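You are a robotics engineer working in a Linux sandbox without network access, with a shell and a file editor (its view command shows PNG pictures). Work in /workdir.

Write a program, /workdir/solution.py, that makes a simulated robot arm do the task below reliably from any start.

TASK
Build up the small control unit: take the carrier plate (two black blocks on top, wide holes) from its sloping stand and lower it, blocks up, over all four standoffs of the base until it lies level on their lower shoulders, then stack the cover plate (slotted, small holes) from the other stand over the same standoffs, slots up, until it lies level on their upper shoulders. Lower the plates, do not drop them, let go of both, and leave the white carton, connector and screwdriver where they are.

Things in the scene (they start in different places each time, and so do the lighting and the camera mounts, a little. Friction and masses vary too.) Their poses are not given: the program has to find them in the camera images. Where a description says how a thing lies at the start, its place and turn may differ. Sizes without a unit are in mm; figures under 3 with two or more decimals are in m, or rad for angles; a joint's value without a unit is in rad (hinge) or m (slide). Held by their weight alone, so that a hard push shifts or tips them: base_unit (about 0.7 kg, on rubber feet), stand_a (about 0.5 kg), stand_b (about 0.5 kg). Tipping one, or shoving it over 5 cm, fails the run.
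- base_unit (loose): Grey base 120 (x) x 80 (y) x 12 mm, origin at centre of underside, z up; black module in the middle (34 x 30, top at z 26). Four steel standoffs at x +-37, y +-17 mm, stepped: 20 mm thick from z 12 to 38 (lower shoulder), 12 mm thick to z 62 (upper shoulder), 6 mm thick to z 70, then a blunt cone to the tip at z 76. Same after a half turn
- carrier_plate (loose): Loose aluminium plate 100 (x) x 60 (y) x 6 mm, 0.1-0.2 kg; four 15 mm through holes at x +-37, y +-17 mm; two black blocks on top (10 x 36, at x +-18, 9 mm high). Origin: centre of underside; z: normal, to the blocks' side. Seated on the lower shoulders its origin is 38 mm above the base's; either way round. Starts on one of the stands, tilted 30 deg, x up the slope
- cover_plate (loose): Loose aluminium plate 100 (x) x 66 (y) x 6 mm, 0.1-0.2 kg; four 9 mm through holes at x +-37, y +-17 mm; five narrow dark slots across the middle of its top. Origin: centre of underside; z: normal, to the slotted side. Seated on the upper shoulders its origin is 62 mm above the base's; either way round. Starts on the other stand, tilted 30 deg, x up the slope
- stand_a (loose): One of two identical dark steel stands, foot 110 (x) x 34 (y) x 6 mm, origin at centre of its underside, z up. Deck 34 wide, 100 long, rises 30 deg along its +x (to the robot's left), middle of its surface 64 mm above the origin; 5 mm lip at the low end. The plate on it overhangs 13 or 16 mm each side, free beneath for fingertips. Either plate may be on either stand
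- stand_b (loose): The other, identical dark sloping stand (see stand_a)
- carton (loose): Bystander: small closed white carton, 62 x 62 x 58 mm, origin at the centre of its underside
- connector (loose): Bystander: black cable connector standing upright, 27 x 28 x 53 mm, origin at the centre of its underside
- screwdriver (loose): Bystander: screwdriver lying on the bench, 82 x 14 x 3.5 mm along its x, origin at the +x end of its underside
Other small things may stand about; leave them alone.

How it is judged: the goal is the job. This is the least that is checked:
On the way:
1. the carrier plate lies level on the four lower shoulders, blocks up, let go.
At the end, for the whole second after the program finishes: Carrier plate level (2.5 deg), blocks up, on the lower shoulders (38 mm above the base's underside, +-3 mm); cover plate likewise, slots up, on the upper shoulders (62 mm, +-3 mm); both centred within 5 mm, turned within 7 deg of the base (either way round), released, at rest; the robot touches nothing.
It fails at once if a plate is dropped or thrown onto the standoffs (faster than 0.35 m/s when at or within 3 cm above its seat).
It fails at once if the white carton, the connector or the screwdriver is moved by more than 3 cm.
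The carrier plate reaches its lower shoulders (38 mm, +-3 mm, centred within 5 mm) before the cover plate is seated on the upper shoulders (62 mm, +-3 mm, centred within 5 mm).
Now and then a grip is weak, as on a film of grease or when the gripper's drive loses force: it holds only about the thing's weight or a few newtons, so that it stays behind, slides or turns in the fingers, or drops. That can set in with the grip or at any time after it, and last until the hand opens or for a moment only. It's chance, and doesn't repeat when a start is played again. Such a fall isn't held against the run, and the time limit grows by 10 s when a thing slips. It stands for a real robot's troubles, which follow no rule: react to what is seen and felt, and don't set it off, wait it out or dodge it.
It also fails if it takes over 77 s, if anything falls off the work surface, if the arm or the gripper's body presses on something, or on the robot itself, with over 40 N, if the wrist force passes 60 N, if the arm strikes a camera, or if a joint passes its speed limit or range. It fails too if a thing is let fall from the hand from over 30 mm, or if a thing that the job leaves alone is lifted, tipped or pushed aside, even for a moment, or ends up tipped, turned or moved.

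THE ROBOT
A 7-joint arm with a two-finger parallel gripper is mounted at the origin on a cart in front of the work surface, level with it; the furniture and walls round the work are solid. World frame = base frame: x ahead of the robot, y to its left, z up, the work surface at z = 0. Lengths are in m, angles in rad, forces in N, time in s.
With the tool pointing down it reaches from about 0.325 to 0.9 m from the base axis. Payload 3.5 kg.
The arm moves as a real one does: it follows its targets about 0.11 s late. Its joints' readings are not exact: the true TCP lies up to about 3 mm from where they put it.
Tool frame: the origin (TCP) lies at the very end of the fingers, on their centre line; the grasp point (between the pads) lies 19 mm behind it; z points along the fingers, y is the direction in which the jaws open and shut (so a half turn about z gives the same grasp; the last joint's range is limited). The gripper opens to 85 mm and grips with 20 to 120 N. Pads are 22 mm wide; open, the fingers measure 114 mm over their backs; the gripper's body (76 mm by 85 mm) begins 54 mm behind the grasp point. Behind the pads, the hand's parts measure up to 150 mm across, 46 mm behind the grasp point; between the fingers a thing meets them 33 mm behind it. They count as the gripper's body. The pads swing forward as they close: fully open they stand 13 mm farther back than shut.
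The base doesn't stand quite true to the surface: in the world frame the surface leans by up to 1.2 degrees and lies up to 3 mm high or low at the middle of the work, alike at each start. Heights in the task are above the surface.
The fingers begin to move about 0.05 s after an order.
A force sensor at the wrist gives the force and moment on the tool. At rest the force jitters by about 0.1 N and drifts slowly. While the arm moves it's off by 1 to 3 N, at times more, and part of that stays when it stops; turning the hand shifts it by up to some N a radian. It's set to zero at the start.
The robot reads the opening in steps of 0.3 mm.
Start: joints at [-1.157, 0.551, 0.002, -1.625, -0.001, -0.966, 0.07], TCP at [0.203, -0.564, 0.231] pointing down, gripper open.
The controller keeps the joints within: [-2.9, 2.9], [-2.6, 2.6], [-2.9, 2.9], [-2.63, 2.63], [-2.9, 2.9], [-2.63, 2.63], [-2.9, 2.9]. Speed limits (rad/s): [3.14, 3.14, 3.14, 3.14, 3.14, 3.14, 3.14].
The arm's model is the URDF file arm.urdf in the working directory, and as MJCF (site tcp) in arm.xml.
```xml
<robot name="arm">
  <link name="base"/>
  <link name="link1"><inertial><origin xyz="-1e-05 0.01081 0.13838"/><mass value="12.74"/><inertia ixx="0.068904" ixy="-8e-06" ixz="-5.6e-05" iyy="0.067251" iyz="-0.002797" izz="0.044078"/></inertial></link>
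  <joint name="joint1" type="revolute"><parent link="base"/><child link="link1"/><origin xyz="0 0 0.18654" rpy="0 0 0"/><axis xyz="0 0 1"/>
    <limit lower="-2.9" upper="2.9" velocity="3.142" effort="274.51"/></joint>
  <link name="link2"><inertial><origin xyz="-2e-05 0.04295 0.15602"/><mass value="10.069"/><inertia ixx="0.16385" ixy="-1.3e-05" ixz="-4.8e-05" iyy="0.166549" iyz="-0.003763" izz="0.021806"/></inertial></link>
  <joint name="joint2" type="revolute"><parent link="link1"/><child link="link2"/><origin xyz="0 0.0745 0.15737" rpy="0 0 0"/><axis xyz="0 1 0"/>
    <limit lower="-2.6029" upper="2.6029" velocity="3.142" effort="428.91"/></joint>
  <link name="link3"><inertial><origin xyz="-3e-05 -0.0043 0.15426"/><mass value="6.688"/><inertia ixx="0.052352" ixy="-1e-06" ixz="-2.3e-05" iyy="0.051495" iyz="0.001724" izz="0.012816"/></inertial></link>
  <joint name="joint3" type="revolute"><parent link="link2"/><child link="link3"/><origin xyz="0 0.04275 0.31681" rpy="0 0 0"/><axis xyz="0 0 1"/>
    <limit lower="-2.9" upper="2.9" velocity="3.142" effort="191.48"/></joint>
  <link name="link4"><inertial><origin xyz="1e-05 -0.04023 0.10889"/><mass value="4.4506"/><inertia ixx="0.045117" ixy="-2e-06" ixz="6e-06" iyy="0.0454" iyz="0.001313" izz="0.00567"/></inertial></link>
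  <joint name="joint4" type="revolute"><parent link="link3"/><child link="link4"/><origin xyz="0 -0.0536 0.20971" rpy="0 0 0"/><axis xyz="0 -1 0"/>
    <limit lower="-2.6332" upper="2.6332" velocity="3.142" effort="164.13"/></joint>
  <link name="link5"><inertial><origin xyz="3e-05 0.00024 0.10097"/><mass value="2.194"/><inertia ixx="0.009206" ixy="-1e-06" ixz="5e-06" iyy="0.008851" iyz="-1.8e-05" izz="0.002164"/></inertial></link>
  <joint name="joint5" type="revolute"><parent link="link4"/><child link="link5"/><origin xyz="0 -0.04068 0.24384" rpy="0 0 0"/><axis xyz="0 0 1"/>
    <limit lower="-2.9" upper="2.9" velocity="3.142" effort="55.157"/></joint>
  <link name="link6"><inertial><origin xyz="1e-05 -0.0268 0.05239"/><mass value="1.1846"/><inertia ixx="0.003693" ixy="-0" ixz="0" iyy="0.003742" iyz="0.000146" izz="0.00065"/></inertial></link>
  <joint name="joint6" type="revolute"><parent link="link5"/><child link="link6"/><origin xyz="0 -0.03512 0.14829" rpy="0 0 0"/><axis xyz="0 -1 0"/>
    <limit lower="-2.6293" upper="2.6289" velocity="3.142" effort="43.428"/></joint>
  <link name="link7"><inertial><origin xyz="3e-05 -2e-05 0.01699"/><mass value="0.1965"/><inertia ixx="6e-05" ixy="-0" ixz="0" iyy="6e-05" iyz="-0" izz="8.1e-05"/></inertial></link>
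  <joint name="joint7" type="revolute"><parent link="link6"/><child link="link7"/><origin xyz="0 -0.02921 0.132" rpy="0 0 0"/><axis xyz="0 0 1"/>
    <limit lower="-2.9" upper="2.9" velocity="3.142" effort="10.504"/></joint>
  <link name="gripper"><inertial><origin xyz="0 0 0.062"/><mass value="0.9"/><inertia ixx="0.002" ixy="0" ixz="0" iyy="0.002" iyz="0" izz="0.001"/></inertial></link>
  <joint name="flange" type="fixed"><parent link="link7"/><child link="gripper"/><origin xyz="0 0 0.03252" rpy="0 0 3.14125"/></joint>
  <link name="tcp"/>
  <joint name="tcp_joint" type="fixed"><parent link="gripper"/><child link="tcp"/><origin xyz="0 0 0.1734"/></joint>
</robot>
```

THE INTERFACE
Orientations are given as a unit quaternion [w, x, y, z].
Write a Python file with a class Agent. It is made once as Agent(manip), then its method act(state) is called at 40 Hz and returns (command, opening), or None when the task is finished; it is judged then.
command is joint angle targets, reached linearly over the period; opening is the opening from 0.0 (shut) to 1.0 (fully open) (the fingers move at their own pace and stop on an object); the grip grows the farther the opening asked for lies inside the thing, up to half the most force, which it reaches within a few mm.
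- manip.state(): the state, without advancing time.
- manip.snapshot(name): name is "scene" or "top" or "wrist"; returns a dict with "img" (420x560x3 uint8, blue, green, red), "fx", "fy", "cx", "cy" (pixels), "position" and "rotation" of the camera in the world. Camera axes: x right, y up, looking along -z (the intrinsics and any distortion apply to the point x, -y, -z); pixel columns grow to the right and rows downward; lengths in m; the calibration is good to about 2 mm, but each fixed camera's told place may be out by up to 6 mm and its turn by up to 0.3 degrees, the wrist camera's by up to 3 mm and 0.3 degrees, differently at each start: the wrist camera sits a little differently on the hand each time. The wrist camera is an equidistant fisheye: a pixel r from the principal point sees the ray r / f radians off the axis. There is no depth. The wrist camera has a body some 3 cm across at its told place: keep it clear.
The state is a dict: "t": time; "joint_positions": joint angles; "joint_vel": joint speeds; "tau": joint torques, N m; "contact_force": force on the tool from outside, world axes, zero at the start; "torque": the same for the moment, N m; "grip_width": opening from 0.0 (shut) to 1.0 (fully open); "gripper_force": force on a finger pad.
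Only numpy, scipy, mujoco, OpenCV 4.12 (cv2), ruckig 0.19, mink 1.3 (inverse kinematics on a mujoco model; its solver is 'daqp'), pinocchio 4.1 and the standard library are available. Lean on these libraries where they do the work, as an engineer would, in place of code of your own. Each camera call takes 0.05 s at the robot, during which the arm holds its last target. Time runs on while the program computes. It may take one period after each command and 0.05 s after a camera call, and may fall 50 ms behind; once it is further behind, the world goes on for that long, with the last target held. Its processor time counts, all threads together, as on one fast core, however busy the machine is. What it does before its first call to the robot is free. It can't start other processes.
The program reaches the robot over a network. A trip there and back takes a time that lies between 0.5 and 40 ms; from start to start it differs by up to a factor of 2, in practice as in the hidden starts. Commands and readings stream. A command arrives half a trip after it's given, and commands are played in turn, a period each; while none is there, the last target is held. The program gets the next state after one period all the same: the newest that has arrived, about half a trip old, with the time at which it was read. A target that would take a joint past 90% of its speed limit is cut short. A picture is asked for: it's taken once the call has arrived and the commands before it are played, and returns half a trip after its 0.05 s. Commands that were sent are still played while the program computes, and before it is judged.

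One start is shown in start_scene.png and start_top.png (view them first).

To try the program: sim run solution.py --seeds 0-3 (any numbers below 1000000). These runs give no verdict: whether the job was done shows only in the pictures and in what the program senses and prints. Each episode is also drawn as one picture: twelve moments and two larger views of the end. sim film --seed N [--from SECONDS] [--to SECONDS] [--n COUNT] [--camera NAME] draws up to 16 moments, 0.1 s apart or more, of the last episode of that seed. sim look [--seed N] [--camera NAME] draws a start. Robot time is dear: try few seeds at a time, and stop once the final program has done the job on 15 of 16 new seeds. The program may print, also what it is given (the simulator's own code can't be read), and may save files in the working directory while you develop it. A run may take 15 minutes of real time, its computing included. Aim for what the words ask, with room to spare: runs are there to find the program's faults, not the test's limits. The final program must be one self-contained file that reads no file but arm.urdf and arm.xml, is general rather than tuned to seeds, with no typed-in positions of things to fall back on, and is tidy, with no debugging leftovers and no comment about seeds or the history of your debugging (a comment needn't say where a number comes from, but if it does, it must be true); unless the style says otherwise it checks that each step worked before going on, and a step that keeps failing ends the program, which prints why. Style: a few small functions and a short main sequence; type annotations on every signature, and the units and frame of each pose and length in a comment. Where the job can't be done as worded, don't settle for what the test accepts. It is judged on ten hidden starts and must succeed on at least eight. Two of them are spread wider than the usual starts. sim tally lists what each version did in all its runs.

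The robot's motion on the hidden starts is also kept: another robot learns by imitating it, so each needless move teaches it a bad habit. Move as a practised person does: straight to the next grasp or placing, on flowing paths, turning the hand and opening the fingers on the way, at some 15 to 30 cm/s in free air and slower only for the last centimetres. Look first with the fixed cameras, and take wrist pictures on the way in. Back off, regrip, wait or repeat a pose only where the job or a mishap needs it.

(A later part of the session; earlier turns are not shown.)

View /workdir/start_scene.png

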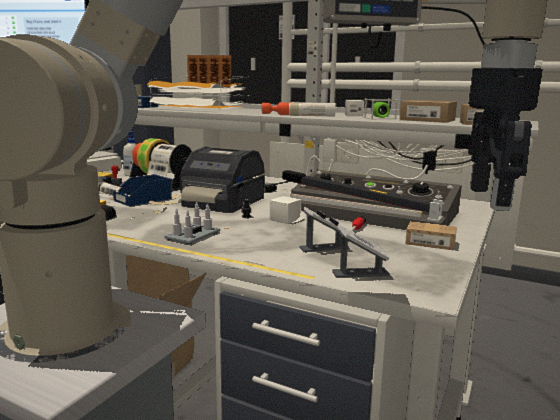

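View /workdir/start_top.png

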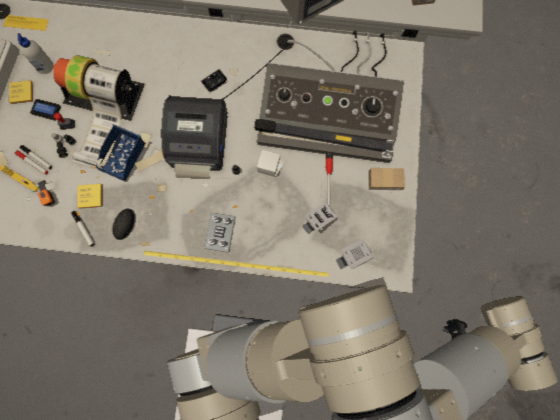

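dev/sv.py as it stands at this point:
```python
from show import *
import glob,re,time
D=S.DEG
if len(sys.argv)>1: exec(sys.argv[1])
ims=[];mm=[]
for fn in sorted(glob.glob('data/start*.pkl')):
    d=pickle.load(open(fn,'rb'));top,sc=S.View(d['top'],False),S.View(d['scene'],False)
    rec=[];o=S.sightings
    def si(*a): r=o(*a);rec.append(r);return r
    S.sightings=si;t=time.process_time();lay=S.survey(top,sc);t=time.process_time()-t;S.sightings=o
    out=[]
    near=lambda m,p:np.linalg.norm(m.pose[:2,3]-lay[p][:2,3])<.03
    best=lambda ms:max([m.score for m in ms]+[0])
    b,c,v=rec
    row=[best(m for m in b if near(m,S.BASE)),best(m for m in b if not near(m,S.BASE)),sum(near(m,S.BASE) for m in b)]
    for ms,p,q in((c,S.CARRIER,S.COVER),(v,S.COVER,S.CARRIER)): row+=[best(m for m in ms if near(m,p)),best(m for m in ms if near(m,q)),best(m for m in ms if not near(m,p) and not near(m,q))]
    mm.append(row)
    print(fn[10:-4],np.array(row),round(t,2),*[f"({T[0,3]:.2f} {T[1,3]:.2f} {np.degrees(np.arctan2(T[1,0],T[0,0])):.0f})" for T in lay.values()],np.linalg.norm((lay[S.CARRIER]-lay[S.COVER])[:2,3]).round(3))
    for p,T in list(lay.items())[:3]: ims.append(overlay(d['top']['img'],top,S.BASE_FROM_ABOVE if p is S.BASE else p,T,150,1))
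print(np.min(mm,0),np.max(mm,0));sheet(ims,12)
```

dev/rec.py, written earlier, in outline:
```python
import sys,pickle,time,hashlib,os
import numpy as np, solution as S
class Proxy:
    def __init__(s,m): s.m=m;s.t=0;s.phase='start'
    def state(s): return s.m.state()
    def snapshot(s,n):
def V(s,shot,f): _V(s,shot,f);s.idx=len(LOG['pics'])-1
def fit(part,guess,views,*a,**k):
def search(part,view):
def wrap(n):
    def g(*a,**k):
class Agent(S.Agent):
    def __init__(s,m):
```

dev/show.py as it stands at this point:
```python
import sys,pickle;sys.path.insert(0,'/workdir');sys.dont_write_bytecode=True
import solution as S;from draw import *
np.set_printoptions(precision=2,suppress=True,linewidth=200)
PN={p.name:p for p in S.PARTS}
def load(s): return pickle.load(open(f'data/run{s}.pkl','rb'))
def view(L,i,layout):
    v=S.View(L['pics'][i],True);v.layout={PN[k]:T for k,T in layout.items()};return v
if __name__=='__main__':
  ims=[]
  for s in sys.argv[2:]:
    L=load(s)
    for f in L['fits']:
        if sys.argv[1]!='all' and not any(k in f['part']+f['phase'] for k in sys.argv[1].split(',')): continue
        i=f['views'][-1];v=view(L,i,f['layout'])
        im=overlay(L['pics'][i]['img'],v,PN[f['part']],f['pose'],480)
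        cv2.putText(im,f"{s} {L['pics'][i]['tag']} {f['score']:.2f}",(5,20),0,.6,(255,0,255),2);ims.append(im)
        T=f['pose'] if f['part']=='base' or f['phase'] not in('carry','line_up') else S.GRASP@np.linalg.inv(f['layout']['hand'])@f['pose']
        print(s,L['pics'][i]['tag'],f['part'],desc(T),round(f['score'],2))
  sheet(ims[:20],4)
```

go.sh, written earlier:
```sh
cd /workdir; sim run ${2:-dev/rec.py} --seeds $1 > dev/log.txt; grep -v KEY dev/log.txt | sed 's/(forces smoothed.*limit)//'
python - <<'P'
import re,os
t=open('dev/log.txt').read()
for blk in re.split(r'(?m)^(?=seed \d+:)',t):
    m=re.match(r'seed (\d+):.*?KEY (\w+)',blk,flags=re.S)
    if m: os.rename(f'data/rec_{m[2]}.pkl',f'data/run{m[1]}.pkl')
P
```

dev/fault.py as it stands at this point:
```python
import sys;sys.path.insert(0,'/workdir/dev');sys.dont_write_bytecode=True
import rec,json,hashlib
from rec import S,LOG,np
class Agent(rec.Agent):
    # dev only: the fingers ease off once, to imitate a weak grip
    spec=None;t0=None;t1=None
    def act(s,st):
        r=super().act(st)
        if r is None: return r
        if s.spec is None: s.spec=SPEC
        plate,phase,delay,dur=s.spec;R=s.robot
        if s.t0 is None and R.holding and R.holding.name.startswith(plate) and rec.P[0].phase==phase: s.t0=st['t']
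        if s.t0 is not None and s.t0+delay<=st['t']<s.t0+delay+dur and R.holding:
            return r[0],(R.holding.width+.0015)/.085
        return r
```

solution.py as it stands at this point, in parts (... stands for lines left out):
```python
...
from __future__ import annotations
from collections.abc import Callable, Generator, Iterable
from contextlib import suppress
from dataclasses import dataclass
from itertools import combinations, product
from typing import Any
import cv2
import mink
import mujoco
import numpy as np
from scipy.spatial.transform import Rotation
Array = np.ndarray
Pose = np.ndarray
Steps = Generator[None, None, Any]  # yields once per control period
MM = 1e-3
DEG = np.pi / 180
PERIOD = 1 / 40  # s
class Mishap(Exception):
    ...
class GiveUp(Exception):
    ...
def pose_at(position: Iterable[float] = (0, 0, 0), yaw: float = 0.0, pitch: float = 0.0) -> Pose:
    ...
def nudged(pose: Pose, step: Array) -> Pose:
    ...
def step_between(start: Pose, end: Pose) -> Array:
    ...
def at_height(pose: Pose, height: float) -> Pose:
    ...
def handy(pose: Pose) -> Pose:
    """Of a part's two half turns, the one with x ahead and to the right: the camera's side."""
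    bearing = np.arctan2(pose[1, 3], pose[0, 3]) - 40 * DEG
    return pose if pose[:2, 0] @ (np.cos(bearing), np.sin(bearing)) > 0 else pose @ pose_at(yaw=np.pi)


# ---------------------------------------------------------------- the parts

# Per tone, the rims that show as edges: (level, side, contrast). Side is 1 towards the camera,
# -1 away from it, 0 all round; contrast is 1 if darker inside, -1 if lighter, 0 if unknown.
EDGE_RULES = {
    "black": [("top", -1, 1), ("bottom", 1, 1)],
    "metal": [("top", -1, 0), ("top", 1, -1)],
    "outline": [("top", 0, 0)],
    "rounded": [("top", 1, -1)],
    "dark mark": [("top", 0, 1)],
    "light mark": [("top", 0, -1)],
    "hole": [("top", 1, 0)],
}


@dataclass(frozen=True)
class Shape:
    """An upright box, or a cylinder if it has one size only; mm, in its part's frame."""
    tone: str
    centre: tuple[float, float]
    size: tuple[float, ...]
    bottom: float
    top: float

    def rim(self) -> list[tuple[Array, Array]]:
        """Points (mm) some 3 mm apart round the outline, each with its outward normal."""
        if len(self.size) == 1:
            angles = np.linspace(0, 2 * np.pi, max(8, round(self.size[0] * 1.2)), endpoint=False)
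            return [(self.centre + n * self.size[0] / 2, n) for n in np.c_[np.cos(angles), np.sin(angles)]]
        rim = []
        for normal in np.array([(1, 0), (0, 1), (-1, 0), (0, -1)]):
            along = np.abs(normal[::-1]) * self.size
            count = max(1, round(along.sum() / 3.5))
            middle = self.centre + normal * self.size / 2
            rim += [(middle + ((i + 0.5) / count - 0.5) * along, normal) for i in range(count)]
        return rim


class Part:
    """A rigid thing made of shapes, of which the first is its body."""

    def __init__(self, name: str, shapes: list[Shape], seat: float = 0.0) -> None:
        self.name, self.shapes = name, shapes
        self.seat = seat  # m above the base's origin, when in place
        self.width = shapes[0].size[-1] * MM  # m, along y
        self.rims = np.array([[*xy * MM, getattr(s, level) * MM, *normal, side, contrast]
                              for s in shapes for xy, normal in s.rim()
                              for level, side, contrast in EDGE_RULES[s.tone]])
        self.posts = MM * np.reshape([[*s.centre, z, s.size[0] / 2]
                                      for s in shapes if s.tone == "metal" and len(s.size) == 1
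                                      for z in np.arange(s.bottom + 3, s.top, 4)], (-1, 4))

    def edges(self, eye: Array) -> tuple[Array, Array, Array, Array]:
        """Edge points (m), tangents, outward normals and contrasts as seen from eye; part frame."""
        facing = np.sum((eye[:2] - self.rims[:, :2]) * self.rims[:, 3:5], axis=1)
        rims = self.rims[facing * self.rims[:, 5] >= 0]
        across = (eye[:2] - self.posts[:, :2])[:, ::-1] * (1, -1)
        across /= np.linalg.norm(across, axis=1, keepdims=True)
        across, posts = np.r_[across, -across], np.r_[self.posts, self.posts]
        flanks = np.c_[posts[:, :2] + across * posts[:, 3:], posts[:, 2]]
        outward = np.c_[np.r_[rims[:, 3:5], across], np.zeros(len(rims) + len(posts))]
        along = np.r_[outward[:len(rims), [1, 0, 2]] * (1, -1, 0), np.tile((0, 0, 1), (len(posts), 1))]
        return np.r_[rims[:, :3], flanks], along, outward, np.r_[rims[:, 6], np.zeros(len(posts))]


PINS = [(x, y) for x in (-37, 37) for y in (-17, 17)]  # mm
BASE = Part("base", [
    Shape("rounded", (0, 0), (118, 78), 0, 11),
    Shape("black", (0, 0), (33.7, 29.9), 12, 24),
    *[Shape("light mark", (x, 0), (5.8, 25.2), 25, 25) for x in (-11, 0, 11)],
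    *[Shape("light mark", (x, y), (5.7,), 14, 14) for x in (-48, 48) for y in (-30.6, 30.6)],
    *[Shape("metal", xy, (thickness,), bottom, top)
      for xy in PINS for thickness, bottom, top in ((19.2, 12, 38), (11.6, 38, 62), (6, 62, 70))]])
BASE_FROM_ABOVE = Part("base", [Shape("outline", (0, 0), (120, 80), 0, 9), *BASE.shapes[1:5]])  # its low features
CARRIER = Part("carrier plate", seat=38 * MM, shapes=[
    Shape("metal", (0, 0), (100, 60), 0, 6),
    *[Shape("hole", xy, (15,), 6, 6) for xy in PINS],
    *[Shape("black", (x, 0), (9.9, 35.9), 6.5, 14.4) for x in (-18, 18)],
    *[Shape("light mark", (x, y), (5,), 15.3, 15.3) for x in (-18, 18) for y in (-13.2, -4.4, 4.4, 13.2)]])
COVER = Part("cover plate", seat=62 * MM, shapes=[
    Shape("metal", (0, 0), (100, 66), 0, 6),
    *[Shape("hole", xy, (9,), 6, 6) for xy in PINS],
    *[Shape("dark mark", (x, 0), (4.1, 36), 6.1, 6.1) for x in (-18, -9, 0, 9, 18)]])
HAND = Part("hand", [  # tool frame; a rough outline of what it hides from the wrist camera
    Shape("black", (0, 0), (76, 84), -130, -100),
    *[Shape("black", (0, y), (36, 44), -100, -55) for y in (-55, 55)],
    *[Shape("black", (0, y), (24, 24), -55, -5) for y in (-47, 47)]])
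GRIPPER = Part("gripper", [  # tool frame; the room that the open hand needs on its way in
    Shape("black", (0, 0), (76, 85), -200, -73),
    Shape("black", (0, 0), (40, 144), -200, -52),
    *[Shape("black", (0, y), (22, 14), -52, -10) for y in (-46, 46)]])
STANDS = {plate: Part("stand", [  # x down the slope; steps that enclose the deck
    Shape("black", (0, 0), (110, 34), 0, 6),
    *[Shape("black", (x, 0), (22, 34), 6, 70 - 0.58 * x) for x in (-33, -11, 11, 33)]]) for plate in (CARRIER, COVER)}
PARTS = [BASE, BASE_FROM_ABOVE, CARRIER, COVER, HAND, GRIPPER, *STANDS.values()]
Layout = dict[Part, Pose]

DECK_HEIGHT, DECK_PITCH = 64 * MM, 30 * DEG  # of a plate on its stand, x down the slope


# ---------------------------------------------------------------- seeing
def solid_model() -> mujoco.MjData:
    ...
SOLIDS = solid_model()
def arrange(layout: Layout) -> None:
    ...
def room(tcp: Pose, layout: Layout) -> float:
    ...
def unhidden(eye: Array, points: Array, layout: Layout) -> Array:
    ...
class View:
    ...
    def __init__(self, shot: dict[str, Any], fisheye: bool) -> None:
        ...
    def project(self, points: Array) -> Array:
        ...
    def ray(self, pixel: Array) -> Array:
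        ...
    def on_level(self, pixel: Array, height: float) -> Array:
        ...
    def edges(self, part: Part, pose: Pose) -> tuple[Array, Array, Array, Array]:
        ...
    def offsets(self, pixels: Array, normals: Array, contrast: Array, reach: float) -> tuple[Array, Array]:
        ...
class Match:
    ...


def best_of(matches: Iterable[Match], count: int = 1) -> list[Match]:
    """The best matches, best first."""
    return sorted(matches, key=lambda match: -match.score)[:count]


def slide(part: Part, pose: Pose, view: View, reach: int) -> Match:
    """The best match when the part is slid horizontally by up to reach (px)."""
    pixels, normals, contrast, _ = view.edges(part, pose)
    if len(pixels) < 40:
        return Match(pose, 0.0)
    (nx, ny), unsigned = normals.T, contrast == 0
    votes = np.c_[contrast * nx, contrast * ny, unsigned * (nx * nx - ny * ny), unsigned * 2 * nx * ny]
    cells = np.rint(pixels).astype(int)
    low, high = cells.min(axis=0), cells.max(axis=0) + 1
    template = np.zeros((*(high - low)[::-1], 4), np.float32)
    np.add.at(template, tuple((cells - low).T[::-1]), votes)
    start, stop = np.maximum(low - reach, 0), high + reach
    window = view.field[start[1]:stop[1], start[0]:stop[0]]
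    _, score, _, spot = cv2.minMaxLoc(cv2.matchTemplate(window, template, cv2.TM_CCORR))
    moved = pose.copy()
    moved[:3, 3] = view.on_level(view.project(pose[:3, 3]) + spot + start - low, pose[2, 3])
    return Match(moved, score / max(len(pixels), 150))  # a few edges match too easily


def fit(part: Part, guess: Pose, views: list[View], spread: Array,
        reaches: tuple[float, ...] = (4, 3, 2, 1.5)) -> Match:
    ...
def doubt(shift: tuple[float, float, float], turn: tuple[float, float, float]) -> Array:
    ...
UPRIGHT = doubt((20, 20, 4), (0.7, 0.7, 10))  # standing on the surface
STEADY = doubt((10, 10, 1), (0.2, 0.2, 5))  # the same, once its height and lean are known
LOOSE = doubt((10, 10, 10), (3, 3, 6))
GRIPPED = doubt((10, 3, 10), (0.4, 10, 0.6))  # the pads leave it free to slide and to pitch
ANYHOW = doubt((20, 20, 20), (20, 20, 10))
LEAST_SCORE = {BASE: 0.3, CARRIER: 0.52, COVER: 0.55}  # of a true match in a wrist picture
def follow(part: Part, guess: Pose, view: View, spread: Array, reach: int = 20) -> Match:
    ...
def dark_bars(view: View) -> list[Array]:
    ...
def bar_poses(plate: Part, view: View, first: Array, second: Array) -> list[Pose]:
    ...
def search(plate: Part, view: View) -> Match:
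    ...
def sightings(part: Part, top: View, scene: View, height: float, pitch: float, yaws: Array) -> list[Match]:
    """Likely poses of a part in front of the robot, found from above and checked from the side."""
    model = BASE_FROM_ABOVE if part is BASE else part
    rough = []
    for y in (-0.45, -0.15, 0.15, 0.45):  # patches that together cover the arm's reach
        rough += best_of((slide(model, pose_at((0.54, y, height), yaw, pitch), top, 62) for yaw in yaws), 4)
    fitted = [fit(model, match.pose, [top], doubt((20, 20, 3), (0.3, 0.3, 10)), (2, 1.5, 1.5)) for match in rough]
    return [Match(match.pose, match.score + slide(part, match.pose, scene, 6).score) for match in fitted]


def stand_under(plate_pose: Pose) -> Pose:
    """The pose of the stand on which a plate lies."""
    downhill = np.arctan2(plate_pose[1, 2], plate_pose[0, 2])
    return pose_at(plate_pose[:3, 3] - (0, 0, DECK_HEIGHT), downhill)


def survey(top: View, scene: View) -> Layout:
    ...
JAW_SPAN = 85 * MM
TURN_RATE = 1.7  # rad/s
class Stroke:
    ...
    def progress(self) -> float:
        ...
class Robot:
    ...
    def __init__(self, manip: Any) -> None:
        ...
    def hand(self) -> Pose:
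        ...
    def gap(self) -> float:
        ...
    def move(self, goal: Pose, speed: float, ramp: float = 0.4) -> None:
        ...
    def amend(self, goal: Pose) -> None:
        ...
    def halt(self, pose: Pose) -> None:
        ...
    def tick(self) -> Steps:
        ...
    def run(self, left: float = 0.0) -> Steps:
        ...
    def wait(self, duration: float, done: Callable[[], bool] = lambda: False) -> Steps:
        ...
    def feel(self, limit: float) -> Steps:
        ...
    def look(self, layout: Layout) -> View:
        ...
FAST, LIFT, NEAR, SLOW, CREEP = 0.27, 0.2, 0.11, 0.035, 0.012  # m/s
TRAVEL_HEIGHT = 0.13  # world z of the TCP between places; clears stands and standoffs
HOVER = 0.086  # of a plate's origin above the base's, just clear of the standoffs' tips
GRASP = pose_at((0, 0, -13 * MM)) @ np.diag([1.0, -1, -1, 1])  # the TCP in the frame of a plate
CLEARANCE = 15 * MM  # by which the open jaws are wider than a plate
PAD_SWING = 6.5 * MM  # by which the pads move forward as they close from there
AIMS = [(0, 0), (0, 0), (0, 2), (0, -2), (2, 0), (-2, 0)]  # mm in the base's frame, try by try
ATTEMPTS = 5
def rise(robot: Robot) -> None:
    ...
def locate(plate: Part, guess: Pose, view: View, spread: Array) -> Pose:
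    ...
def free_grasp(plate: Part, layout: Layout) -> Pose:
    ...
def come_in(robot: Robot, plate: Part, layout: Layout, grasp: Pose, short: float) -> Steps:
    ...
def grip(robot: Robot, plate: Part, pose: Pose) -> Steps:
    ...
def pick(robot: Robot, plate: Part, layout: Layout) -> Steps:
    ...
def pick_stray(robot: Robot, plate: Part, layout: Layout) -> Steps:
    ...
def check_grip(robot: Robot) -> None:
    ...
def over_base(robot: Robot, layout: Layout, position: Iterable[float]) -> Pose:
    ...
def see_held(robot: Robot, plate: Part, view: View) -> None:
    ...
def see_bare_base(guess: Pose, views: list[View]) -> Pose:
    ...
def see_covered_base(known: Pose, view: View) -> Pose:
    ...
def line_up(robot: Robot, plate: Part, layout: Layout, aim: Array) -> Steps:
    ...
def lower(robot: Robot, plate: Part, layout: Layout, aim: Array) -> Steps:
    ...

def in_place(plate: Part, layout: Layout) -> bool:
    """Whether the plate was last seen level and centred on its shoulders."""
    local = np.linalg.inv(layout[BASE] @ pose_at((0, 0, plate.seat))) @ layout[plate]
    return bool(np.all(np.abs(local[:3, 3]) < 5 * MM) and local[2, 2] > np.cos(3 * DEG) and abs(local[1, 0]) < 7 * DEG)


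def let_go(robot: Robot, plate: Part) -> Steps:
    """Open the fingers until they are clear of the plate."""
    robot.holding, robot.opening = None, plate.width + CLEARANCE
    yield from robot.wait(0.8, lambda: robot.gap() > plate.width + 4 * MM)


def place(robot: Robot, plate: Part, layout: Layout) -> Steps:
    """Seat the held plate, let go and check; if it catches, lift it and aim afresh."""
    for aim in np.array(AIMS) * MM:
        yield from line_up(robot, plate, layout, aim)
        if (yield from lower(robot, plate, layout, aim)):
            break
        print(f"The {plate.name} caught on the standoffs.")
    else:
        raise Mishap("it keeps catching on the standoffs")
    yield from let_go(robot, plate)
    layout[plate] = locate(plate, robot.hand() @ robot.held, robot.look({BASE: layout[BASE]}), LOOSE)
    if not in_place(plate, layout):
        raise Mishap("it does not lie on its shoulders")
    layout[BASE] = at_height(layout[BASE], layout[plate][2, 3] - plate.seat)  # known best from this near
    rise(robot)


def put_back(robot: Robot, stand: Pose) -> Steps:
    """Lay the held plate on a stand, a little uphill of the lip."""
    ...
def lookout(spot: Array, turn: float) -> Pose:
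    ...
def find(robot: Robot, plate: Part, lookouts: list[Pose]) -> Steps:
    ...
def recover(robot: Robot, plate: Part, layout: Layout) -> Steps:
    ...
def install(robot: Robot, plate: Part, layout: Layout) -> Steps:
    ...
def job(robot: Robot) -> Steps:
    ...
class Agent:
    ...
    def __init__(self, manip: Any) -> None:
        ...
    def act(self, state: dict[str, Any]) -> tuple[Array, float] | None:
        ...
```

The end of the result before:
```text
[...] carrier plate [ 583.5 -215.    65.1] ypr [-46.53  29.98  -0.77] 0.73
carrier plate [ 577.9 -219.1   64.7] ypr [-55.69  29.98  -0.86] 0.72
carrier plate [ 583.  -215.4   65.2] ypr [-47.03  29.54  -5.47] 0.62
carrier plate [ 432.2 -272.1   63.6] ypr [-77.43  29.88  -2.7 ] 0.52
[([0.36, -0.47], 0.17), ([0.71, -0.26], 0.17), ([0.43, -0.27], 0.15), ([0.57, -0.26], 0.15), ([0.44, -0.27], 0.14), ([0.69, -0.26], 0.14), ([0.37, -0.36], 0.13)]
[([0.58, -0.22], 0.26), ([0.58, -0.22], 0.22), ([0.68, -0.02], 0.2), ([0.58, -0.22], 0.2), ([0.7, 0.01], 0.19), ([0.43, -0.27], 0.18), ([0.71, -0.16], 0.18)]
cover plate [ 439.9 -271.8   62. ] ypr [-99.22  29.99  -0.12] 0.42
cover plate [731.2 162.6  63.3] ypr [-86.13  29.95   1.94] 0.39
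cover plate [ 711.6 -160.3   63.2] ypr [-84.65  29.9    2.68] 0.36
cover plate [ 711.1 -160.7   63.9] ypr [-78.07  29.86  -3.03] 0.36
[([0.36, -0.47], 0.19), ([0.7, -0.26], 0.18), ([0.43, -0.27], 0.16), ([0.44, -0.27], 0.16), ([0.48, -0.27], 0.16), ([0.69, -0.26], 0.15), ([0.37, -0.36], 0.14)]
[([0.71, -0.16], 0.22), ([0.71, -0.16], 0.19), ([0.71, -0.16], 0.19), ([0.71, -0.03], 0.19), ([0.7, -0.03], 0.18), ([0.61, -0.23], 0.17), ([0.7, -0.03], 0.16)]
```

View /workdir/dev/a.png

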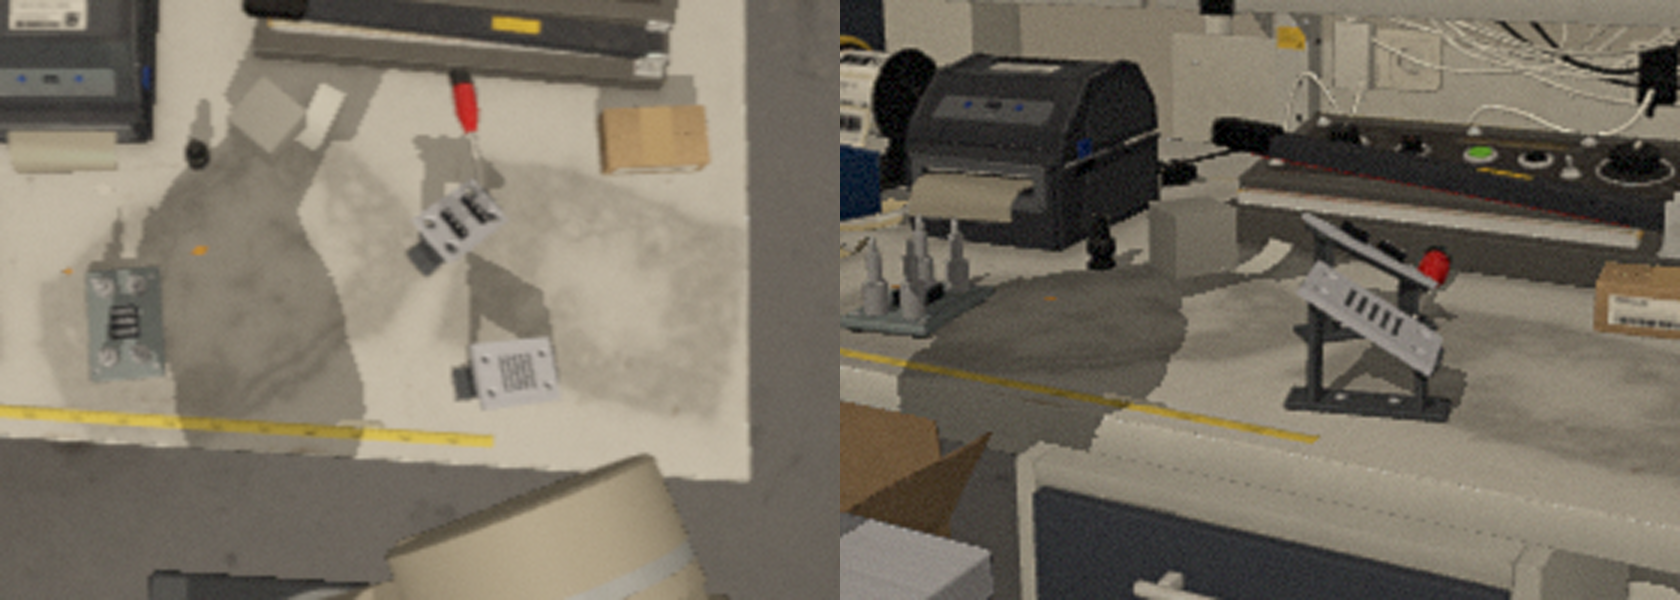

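```bash
cd /workdir; python - <<'E'
s=open('solution.py').read()
def R(a,b):
    global s
    assert a in s,a
    s=s.replace(a,b)
R('''view: View, reach: int) -> Match:
    """The best match when the part is slid horizontally by up to reach (px)."""''','''view: View, reach: int | Array) -> Match:
    """The best match when the part is slid horizontally by up to reach (px; or columns, rows)."""''')
R('''    for y in (-0.45, -0.15, 0.15, 0.45):  # patches that together cover the arm's reach
        rough += best_of((slide(model, pose_at((0.54, y, height), yaw, pitch), top, 62) for yaw in yaws), 4)
    fitted = [fit(model, match.pose, [top], doubt((20, 20, 3), (0.3, 0.3, 10)), (2, 1.5, 1.5)) for match in rough]
''','''    for y in np.linspace(-0.52, 0.52, 8):  # strips across the bench, each seen from about one angle
        poses = (pose_at((0.54, y, height), yaw, pitch) for yaw in yaws)
        rough += best_of((slide(model, pose, top, np.array([26, 62])) for pose in poses), 3)
    spread = doubt((20, 20, 3), (0.3, 0.3, 10))
    fitted = [fit(model, match.pose, [top], spread, (2, 1.5, 1.5)) for match in best_of(rough, 12)]
''')
R('''    downhill = np.arctan2(plate_pose[1, 2], plate_pose[0, 2])
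    return pose_at(plate_pose[:3, 3] - (0, 0, DECK_HEIGHT), downhill)''','''    x, y, z = plate_pose[:3, 0]
    return pose_at(plate_pose[:3, 3] - (0, 0, DECK_HEIGHT), np.arctan2(y, x) + (np.pi if z > 0 else 0))''')
i=s.index("def grip(");j=s.index("def pick(")
s=s[:i]+'''def let_go(robot: Robot, plate: Part) -> Steps:
    """Open the fingers until they are clear of the plate."""
    robot.holding, robot.opening = None, plate.width + CLEARANCE
    yield from robot.wait(0.8, lambda: robot.gap() > plate.width + 4 * MM)


def grip(robot: Robot, plate: Part, pose: Pose) -> Steps:
    """Close on the plate, which lies at pose; if the grip feels weak, take it once more."""
    for _ in range(2):
        for opening in np.linspace(robot.opening, plate.width - 12 * MM, 11):
            robot.opening = opening
            yield from robot.tick()
        if (yield from robot.wait(0.5, lambda: robot.state["gripper_force"] > 30)):
            robot.holding, robot.held = plate, np.linalg.inv(robot.hand()) @ pose
            return
        yield from let_go(robot, plate)
    raise Mishap("the grip is not firm")


'''+s[j:]
i=s.rindex("def let_go(");j=s.index("def place(")
s=s[:i]+s[j:]
open('solution.py','w').write(s)
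E
python dev/sv.py | cut -c1-66 | tail -34
cat > dev/bias.py <<'E'
import sys;sys.path.insert(0,'/workdir/dev');sys.dont_write_bytecode=True
from rec import *
# dev only: the first lowering of each plate is aimed wrongly
_l=S.lower;done=set()
def lower(robot,plate,layout,aim):
    if plate not in done:
        done.add(plate);aim=aim+([.0025,.001] if plate is S.CARRIER else [0,.005])
        robot.amend(S.over_base(robot,layout,(*aim,S.HOVER)));yield from robot.run()
    return (yield from _l(robot,plate,layout,aim))
S.lower=lower
E
bash dev/go.sh 22-23 dev/bias.py
cat > dev/offc.py <<'E'
import sys;sys.path.insert(0,'/workdir/dev');sys.dont_write_bytecode=True
import fault
from rec import S
fault.SPEC=('car','line_up',1.2,.3)
_f=S.free_grasp;n=[0]
def fg(p,l):
    n[0]+=1;g=_f(p,l);print('grasp',g[:3,3]*1e3)
    return S.pose_at((.03,0,0),pitch=.22)@S.GRASP if n[0]==1 else g
S.free_grasp=fg
Agent=fault.Agent
E
bash dev/go.sh 24 dev/offc.py
```

```text
0 [0.91 0.51 3.   0.99 0.74 0.42 1.2  0.63 0.48] 1.3 (0.59 0.07 -2
1 [0.96 0.47 3.   1.03 0.75 0.44 1.15 0.67 0.48] 1.23 (0.56 0.21 2
100 [0.92 0.46 6.   0.93 0.81 0.42 1.22 0.7  0.5 ] 1.22 (0.47 0.16
101 [0.92 0.44 3.   1.   0.82 0.48 1.31 0.74 0.39] 1.22 (0.42 0.08
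102 [0.95 0.43 3.   0.91 0.   0.45 1.14 0.66 0.42] 1.24 (0.42 0.19
103 [0.9  0.47 5.   0.88 0.64 0.42 0.83 0.69 0.38] 1.24 (0.51 0.16
104 [0.88 0.4  6.   1.02 0.64 0.43 0.82 0.78 0.39] 1.24 (0.49 0.14
105 [0.9  0.55 6.   0.89 0.64 0.5  0.9  0.   0.44] 1.23 (0.52 0.30
106 [0.84 0.41 3.   0.81 0.75 0.42 1.21 0.58 0.39] 1.23 (0.56 0.17
107 [0.91 0.51 5.   0.92 0.84 0.44 1.22 0.63 0.37] 1.22 (0.53 0.16
108 [0.88 0.51 3.   1.04 0.8  0.43 1.26 0.66 0.38] 1.25 (0.54 0.06
109 [1.   0.43 3.   0.95 0.66 0.47 0.97 0.58 0.36] 1.24 (0.45 0.17
110 [0.75 0.42 6.   0.67 0.   0.39 0.89 0.57 0.39] 1.22 (0.42 0.16
111 [0.88 0.43 6.   0.73 0.   0.42 0.9  0.   0.38] 1.23 (0.47 0.13
112 [0.91 0.46 3.   0.91 0.52 0.38 0.77 0.79 0.48] 1.26 (0.46 0.25
113 [0.92 0.4  6.   1.05 0.8  0.4  1.27 0.74 0.38] 1.24 (0.47 0.15
114 [0.96 0.53 3.   0.88 0.74 0.4  1.16 0.   0.35] 1.24 (0.45 0.07
115 [0.96 0.59 3.   0.98 0.86 0.36 1.25 0.67 0.38] 1.21 (0.51 0.08
116 [0.85 0.51 3.   0.91 0.72 0.42 1.22 0.   0.36] 1.23 (0.45 0.13
117 [0.82 0.48 3.   0.74 0.63 0.4  0.87 0.   0.4 ] 1.21 (0.47 0.16
118 [0.93 0.49 3.   0.86 0.75 0.4  1.05 0.   0.42] 1.21 (0.43 0.10
119 [0.99 0.58 3.   1.   0.64 0.44 1.05 0.73 0.37] 1.25 (0.43 0.26
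120 [1.   0.43 3.   1.07 0.67 0.42 0.81 0.77 0.41] 1.26 (0.55 0.12
121 [1.   0.49 3.   0.72 0.68 0.42 0.81 0.   0.45] 1.22 (0.48 0.21
122 [0.96 0.52 3.   0.98 0.72 0.41 0.79 0.71 0.42] 1.25 (0.49 0.04
123 [0.73 0.44 6.   0.84 0.6  0.44 0.97 0.64 0.43] 1.24 (0.47 0.14
2 [0.74 0.47 3.   0.78 0.79 0.42 1.06 0.64 0.34] 1.22 (0.49 0.22 -
3 [1.1  0.42 3.   0.93 0.73 0.43 0.87 0.   0.4 ] 1.21 (0.43 0.19 3
4 [0.94 0.51 3.   0.99 0.69 0.38 1.14 0.68 0.41] 1.21 (0.48 0.08 -
5 [1.04 0.4  3.   1.11 0.76 0.44 0.85 0.81 0.38] 1.2 (0.52 0.13 -1
6 [1.05 0.5  3.   0.91 0.62 0.41 1.11 0.72 0.41] 1.19 (0.42 0.21 -
7 [0.95 0.52 6.   0.94 0.8  0.4  1.24 0.46 0.41] 1.22 (0.49 0.28 -
[0.73 0.4  3.   0.67 0.   0.36 0.77 0.   0.34] [1.1  0.59 6.   1.1
seed 22: ran (26.26 s, 1.36 s of it while the program computed)
  peaks : {'wrist_N': 25.97, 'joint_speed': 0.24}
  printed:
    The carrier plate caught on the standoffs.
    The cover plate caught on the standoffs.
    0.1:pick 5.4:line_up 8.3:lower 9.2:line_up 10.5:lower 12.6:let_go 12.7:pick 17.3:line_up 20.8:lower 21.3:line_up 22.2:lower 24.0:let_go end 24.9
    scores car0.78 car0.75 bas0.68 car0.75 bas0.65 car0.76 bas0.74 car0.78 bas0.69 car0.81 cov0.87 cov0.78 car0.80 cov0.78 car0.89 cov0.83
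seed 23: ran (28.73 s, 2.06 s of it while the program computed)
  peaks : {'wrist_N': 26.12, 'joint_speed': 0.31}
  printed:
    The carrier plate caught on the standoffs.
    The cover plate caught on the standoffs.
    0.1:pick 4.7:line_up 8.2:lower 9.2:line_up 10.4:lower 12.5:let_go 17.5:pick 20.5:line_up 23.3:lower 23.9:line_up 24.7:lower 26.5:let_go end 27.4
    scores car0.83 car0.77 bas0.64 car0.75 bas0.60 car0.78 bas0.69 car0.77 bas0.65 car0.79 cov0.30 cov0.16 cov0.69 cov0.81 cov0.78 car0.91 cov0.80 car0.96 cov0.84
seed 22 drawn, picture: /workdir/pics/film_64_22.png
seed 23 drawn, picture: /workdir/pics/film_64_23.png
2 run
seed 24: ran (34.23 s, 2.07 s of it while the program computed)
  peaks : {'wrist_N': 14.53, 'joint_speed': 0.34}
  printed:
    Trouble with the carrier plate: it slipped out of the fingers.
    grasp [  0.   0. -13.]
    Trouble with the carrier plate: it needs a better grip.
    grasp [  0.   0. -13.]
    0.1:pick 4.7:line_up 6.4:MISHAP it slipped out of the fingers 6.4:recover 6.4:let_go 6.9:pick_stray 11.3:line_up 11.3:MISHAP it needs a better grip 11.3:recover 11.3:put_back 14.9:let_go 15.4:pick_stray 19.3:line_up 22.1:lower 24.2:let_go 24.3:pick 28.1:line_up 30.2:lower 31.9:let_go end 32.9
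    scores car0.86 car0.81 car0.84 car0.72 car0.87 car0.69 bas0.66 car0.72 bas0.61 car0.78 cov0.84 cov0.72 car0.74 cov0.80
seed 24 drawn, picture: /workdir/pics/film_65_24.png
1 run
```

```bash
cd /workdir; python - <<'E'
import sys;sys.path.insert(0,'dev')
from show import *
ims=[]
for s in (23,14):
    L=load(s);top,sc=[S.View(c,False) for c in L['pics'][1:3]]
    print([desc(f['pose']) for f in L['fits'] if f['phase']=='pick'])
    for p in (S.CARRIER,S.COVER):
        for m in S.best_of(S.sightings(p,top,sc,.064,30*S.DEG,np.arange(-135,-15,9)*S.DEG),3): print(p.name,desc(m.pose),round(m.score,2))
    ims+=[cv2.resize(c['img'][130:330,170:450],None,fx=3,fy=3,interpolation=cv2.INTER_CUBIC) for c in L['pics'][1:3]]
sheet(ims,2)
E
```

View /workdir/dev/a.png

```text
['[ 497.7 -296.2   60.8] ypr [-95.86  30.68  -0.41]', '[ 408.3 -112.    62.9] ypr [-88.65  30.94  -0.2 ]']
carrier plate [ 499.9 -296.4   63.9] ypr [-95.82  29.97   1.58] 0.84
carrier plate [ 499.7 -296.3   64.9] ypr [-95.82  29.98   1.58] 0.83
carrier plate [ 499.4 -296.3   62.5] ypr [-96.28  29.86  -3.12] 0.77
cover plate [ 501.  -293.1   65. ] ypr [-91.22  29.99  -0.61] 0.6
cover plate [ 503.6 -293.4   65.4] ypr [-95.92  29.94   1.53] 0.59
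cover plate [ 687.  -394.3   65.9] ypr [-75.15  29.86   2.96] 0.46
['[580.1 -59.7  63.6] ypr [-71.36  30.38   0.34]', '[ 403.7 -413.5   57.1] ypr [-82.92  30.67   0.02]', '[ 464.6 -186.4   -3.7] ypr [-11.28  -0.49  -0.14]']
carrier plate [580.4 -50.3  63.1] ypr [-70.4   30.01   0.79] 0.83
carrier plate [580.  -50.5  64.4] ypr [-71.84  29.69   4.55] 0.74
carrier plate [ 684.2 -383.5   66.1] ypr [-73.72  29.79   3.68] 0.4
cover plate [ 405.4 -404.9   63.9] ypr [-81.8   29.95  -0.41] 0.68
cover plate [ 444.2 -392.3   62.4] ypr [-59.42  29.89  -2.71] 0.43
cover plate [ 448.  -383.5   64. ] ypr [-65.8   30.    -1.41] 0.39
```

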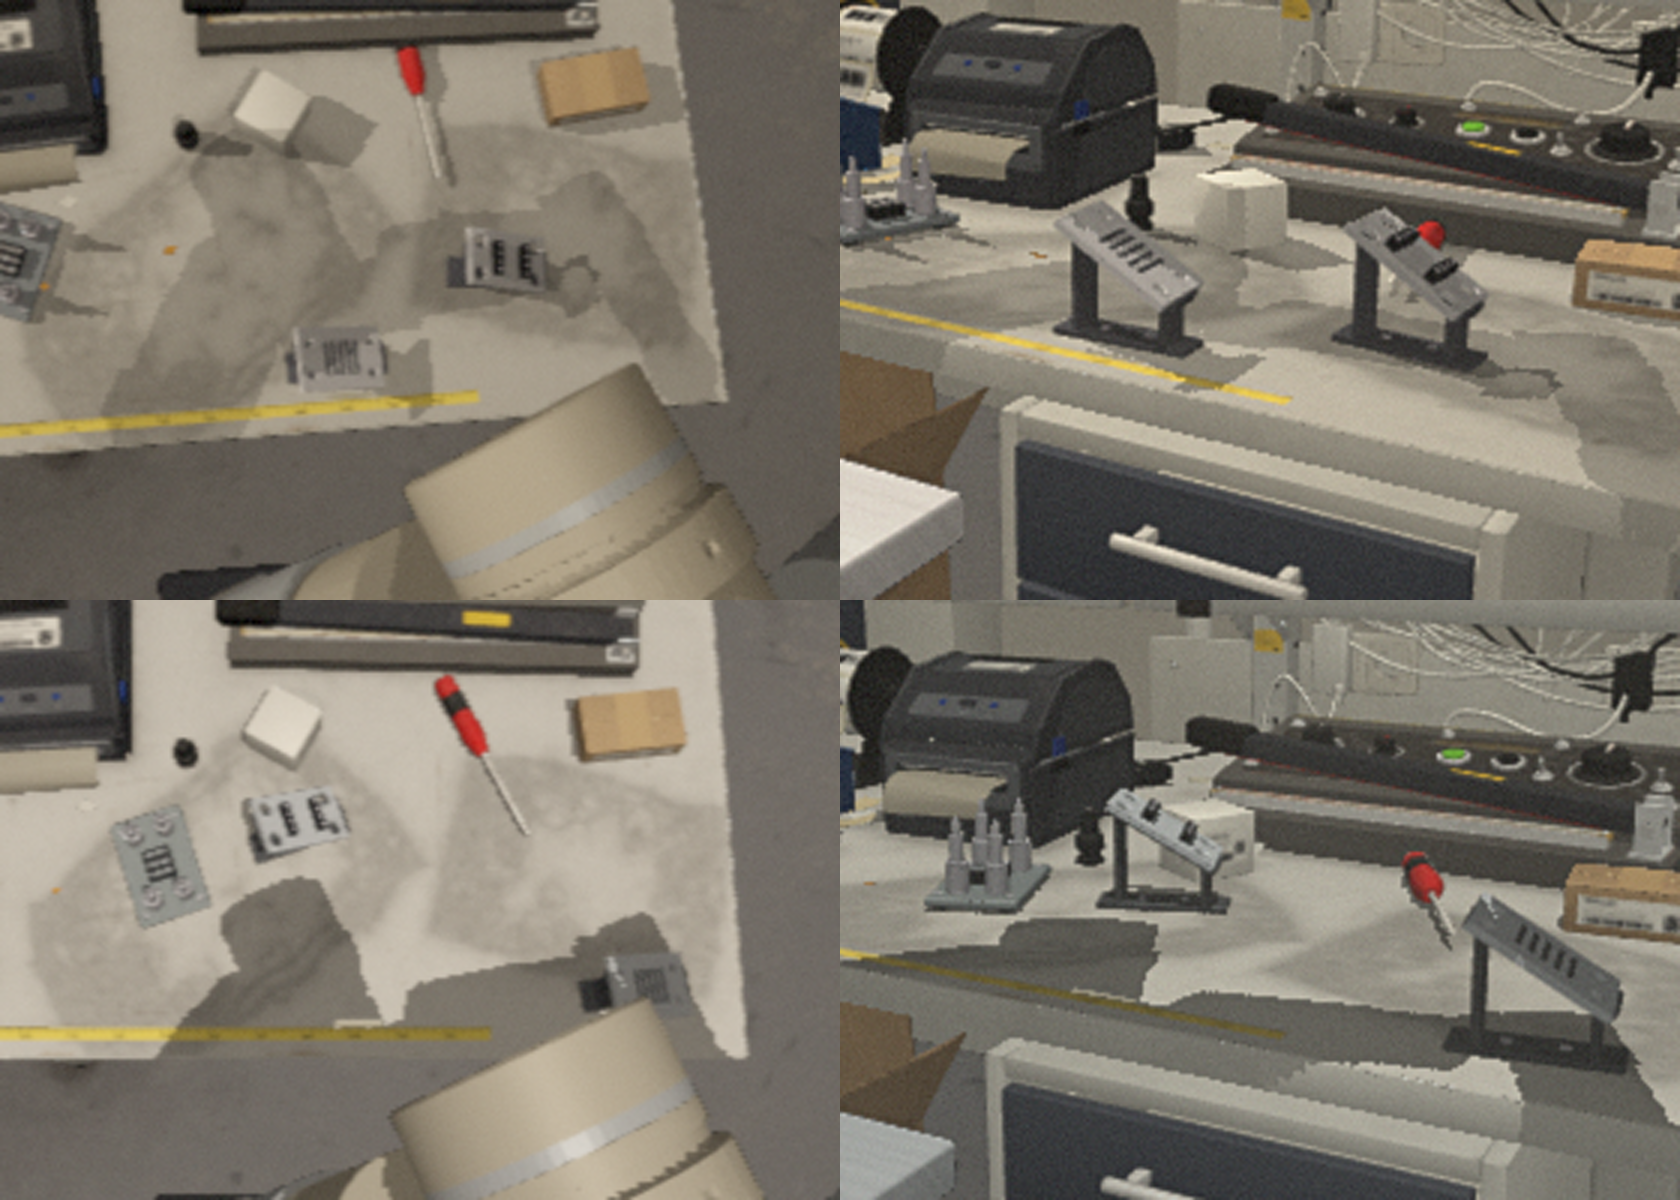

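```bash
cd /workdir; cat > dev/s2.py <<'E'
from show import *
import glob,time
D=S.DEG;Sh=S.Shape;P=S.PINS
data=[]
for fn in sorted(glob.glob('data/start1??.pkl')):
    d=pickle.load(open(fn,'rb'));top,sc=S.View(d['top'],False),S.View(d['scene'],False);l=S.survey(top,sc);data.append((top,sc,l))
for s in list(range(25)):
    L=load(s);top,sc=[S.View(c,False) for c in L['pics'][1:3]];l={}
    for f in L['fits']:
        if f['phase']=='pick' and f['score']>.6 and f['pose'][2,3]>.04: l.setdefault(PN[f['part']],f['pose'])
    if len(l)==2: data.append((top,sc,l))
print(len(data))
V={S.COVER:{'cur':S.COVER.shapes,
 'out+patch':[Sh('outline',(0,0),(100,66),0,6),Sh('dark mark',(0,0),(40,36),6.1,6.1)],
 'out+patch+holes':[Sh('outline',(0,0),(100,66),0,6),Sh('dark mark',(0,0),(40,36),6.1,6.1),*[Sh('dark mark',xy,(9,),6.1,6.1) for xy in P]],
 'met+patch+holes':[Sh('metal',(0,0),(100,66),0,6),Sh('dark mark',(0,0),(40,36),6.1,6.1),*[Sh('dark mark',xy,(9,),6.1,6.1) for xy in P]],
 'out+slots+patch+holes':[Sh('outline',(0,0),(100,66),0,6),*S.COVER.shapes[5:],Sh('dark mark',(0,0),(40,36),6.1,6.1),*[Sh('dark mark',xy,(9,),6.1,6.1) for xy in P]]},
 S.CARRIER:{'cur':S.CARRIER.shapes,'out+blocks+holes':[Sh('outline',(0,0),(100,60),0,6),*S.CARRIER.shapes[5:7],*[Sh('dark mark',xy,(15,),6.1,6.1) for xy in P]]}}
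for p,vs in V.items():
  for k,sh in vs.items():
    part=S.Part('b',sh);S.PARTS[1]=part;S.SOLIDS=S.solid_model();o=[];ye=[]
    for top,sc,l in data:
        r=[S.slide(part,S.pose_at((.54,y,.064),a*D,30*D),top,np.array([26,62])) for y in np.linspace(-.52,.52,8) for a in range(-135,-15,9)]
        near=lambda m,q,d:np.linalg.norm((m.pose-l[q])[:2,3])<d
        t=S.best_of([m for m in r if near(m,p,.02)]+[S.Match(np.eye(4),0)])[0]
        o.append((t.score,max(m.score for m in r if not near(m,S.COVER,.04) and not near(m,S.CARRIER,.04))))
    o=np.array(o);print(p.name,k,o.mean(0),np.sort(o[:,0]/o[:,1])[:10])
E
python dev/s2.py
```

```text
48
cover plate cur [0.32 0.25] [0.74 0.84 0.85 0.91 0.95 0.98 0.99 1.01 1.01 1.07]
cover plate out+patch [0.51 0.37] [1.04 1.06 1.11 1.15 1.2  1.22 1.22 1.23 1.24 1.25]
cover plate out+patch+holes [0.54 0.35] [1.22 1.23 1.24 1.27 1.28 1.29 1.32 1.32 1.4  1.42]
cover plate met+patch+holes [0.55 0.35] [1.04 1.17 1.22 1.25 1.25 1.28 1.29 1.32 1.36 1.37]
cover plate out+slots+patch+holes [0.4  0.24] [1.18 1.32 1.36 1.39 1.39 1.43 1.43 1.5  1.52 1.53]
carrier plate cur [0.36 0.24] [1.05 1.14 1.16 1.22 1.23 1.27 1.28 1.28 1.29 1.3 ]
carrier plate out+blocks+holes [0.58 0.33] [1.24 1.47 1.49 1.49 1.51 1.53 1.55 1.56 1.6  1.61]
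```

```bash
cd /workdir; python - <<'E'
s=open('solution.py').read()
def R(a,b):
    global s
    assert a in s,a
    s=s.replace(a,b)
R('''BASE_FROM_ABOVE = Part("base", [Shape("outline", (0, 0), (120, 80), 0, 9), *BASE.shapes[1:5]])  # its low features
''','')
R('''HAND = Part("hand"''','''FROM_ABOVE = {  # what the distant top camera makes out of each part
    BASE: Part("base", [Shape("outline", (0, 0), (120, 80), 0, 9), *BASE.shapes[1:5]]),
    CARRIER: Part("carrier plate", [
        Shape("outline", (0, 0), (100, 60), 0, 6),
        *[Shape("black", (x, 0), (10, 36), 6, 15) for x in (-18, 18)],
        *[Shape("dark mark", xy, (15,), 6, 6) for xy in PINS]]),
    COVER: Part("cover plate", [
        Shape("outline", (0, 0), (100, 66), 0, 6),
        Shape("dark mark", (0, 0), (40, 36), 6, 6),
        *[Shape("dark mark", xy, (9,), 6, 6) for xy in PINS]])}
HAND = Part("hand"''')
R("[BASE, BASE_FROM_ABOVE, CARRIER, COVER, HAND, GRIPPER, *STANDS.values()]","[BASE, CARRIER, COVER, HAND, GRIPPER, *FROM_ABOVE.values(), *STANDS.values()]")
R("model = BASE_FROM_ABOVE if part is BASE else part","model = FROM_ABOVE[part]")
R("for pose in poses), 3)","for pose in poses), 2)");R("best_of(rough, 12)","best_of(rough, 8)")
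open('solution.py','w').write(s)
s=open('dev/s2.py').read()
s=s[:s.index("V={S.COVER")]+'''
rows=[];t=time.process_time()
for top,sc,l in data:
    rec=[];o=S.sightings
    def si(*a): r=o(*a);rec.append(r);return r
    S.sightings=si;lay=S.survey(top,sc);S.sightings=o
    near=lambda m,q:np.linalg.norm((m.pose-l[q])[:2,3])<.03
    best=lambda ms:max([m.score for m in ms]+[0]);row=[]
    for ms,p,q in((rec[1],S.CARRIER,S.COVER),(rec[2],S.COVER,S.CARRIER)): row+=[best(m for m in ms if near(m,p)),best(m for m in ms if near(m,q)),best(m for m in ms if not near(m,p) and not near(m,q) and np.linalg.norm((m.pose-lay[S.BASE])[:2,3])>.06)]
    row.append(row[0]+row[3]-row[1]-row[4])
    e=[np.abs(S.step_between(l[p],lay[p])) for p in(S.CARRIER,S.COVER)];e=np.max(e,0);row+=[e[:2].max()*1e3,e[5]/D,S.best_of(rec[0])[0].score];rows.append(row)
rows=np.sort(rows,0);print('car true,swap,false | cov true,swap,false | swap margin, mm, deg, base');print(rows[:3]);print(rows[-3:],(time.process_time()-t)/len(data))
'''
open('dev/s3.py','w').write(s)
E
python dev/s3.py
```

```text
48
Traceback (most recent call last):
  File "/workdir/dev/s3.py", line 21, in <module>
    for ms,p,q in((rec[1],S.CARRIER,S.COVER),(rec[2],S.COVER,S.CARRIER)): row+=[best(m for m in ms if near(m,p)),best(m for m in ms if near(m,q)),best(m for m in ms if not near(m,p) and not near(m,q) and np.linalg.norm((m.pose-lay[S.BASE])[:2,3])>.06)]
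                                                                                                                 ~~~~^^^^^^^^^^^^^^^^^^^^^^^^^^^^
  File "/workdir/dev/s3.py", line 20, in <lambda>
    best=lambda ms:max([m.score for m in ms]+[0]);row=[]
                                         ^^
  File "/workdir/dev/s3.py", line 21, in <genexpr>
    for ms,p,q in((rec[1],S.CARRIER,S.COVER),(rec[2],S.COVER,S.CARRIER)): row+=[best(m for m in ms if near(m,p)),best(m for m in ms if near(m,q)),best(m for m in ms if not near(m,p) and not near(m,q) and np.linalg.norm((m.pose-lay[S.BASE])[:2,3])>.06)]
                                                                                                                                       ~~~~^^^^^
  File "/workdir/dev/s3.py", line 19, in <lambda>
    near=lambda m,q:np.linalg.norm((m.pose-l[q])[:2,3])<.03
                                           ~^^^
KeyError: <solution.Part object at 0x7f77c9836210>
```

```bash
cd /workdir; python - <<'E'
s=open('dev/s3.py').read()
s=s.replace("data=[]\n","""import inspect
exec(inspect.getsource(S.survey).replace('> 0.58','> 0').replace('< 0.55','< 0'),S.__dict__)
data=[]
""",1)
s=s.replace("rows=np.sort(rows,0)","print([(i,np.array(r)) for i,r in enumerate(rows) if min(r[0],r[3])<.7 or r[6]<.3]);rows=np.sort(rows,0)")
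open('dev/s3.py','w').write(s)
E
python dev/s3.py
```

```text
48
Traceback (most recent call last):
  File "/workdir/dev/s3.py", line 23, in <module>
    for ms,p,q in((rec[1],S.CARRIER,S.COVER),(rec[2],S.COVER,S.CARRIER)): row+=[best(m for m in ms if near(m,p)),best(m for m in ms if near(m,q)),best(m for m in ms if not near(m,p) and not near(m,q) and np.linalg.norm((m.pose-lay[S.BASE])[:2,3])>.06)]
                                                                                ~~~~^^^^^^^^^^^^^^^^^^^^^^^^^^^^
  File "/workdir/dev/s3.py", line 22, in <lambda>
    best=lambda ms:max([m.score for m in ms]+[0]);row=[]
                                         ^^
  File "/workdir/dev/s3.py", line 23, in <genexpr>
    for ms,p,q in((rec[1],S.CARRIER,S.COVER),(rec[2],S.COVER,S.CARRIER)): row+=[best(m for m in ms if near(m,p)),best(m for m in ms if near(m,q)),best(m for m in ms if not near(m,p) and not near(m,q) and np.linalg.norm((m.pose-lay[S.BASE])[:2,3])>.06)]
                                                                                                      ~~~~^^^^^
  File "/workdir/dev/s3.py", line 21, in <lambda>
    near=lambda m,q:np.linalg.norm((m.pose-l[q])[:2,3])<.03
                                           ~^^^
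KeyError: <solution.Part object at 0x7fb29da3a0d0>
```

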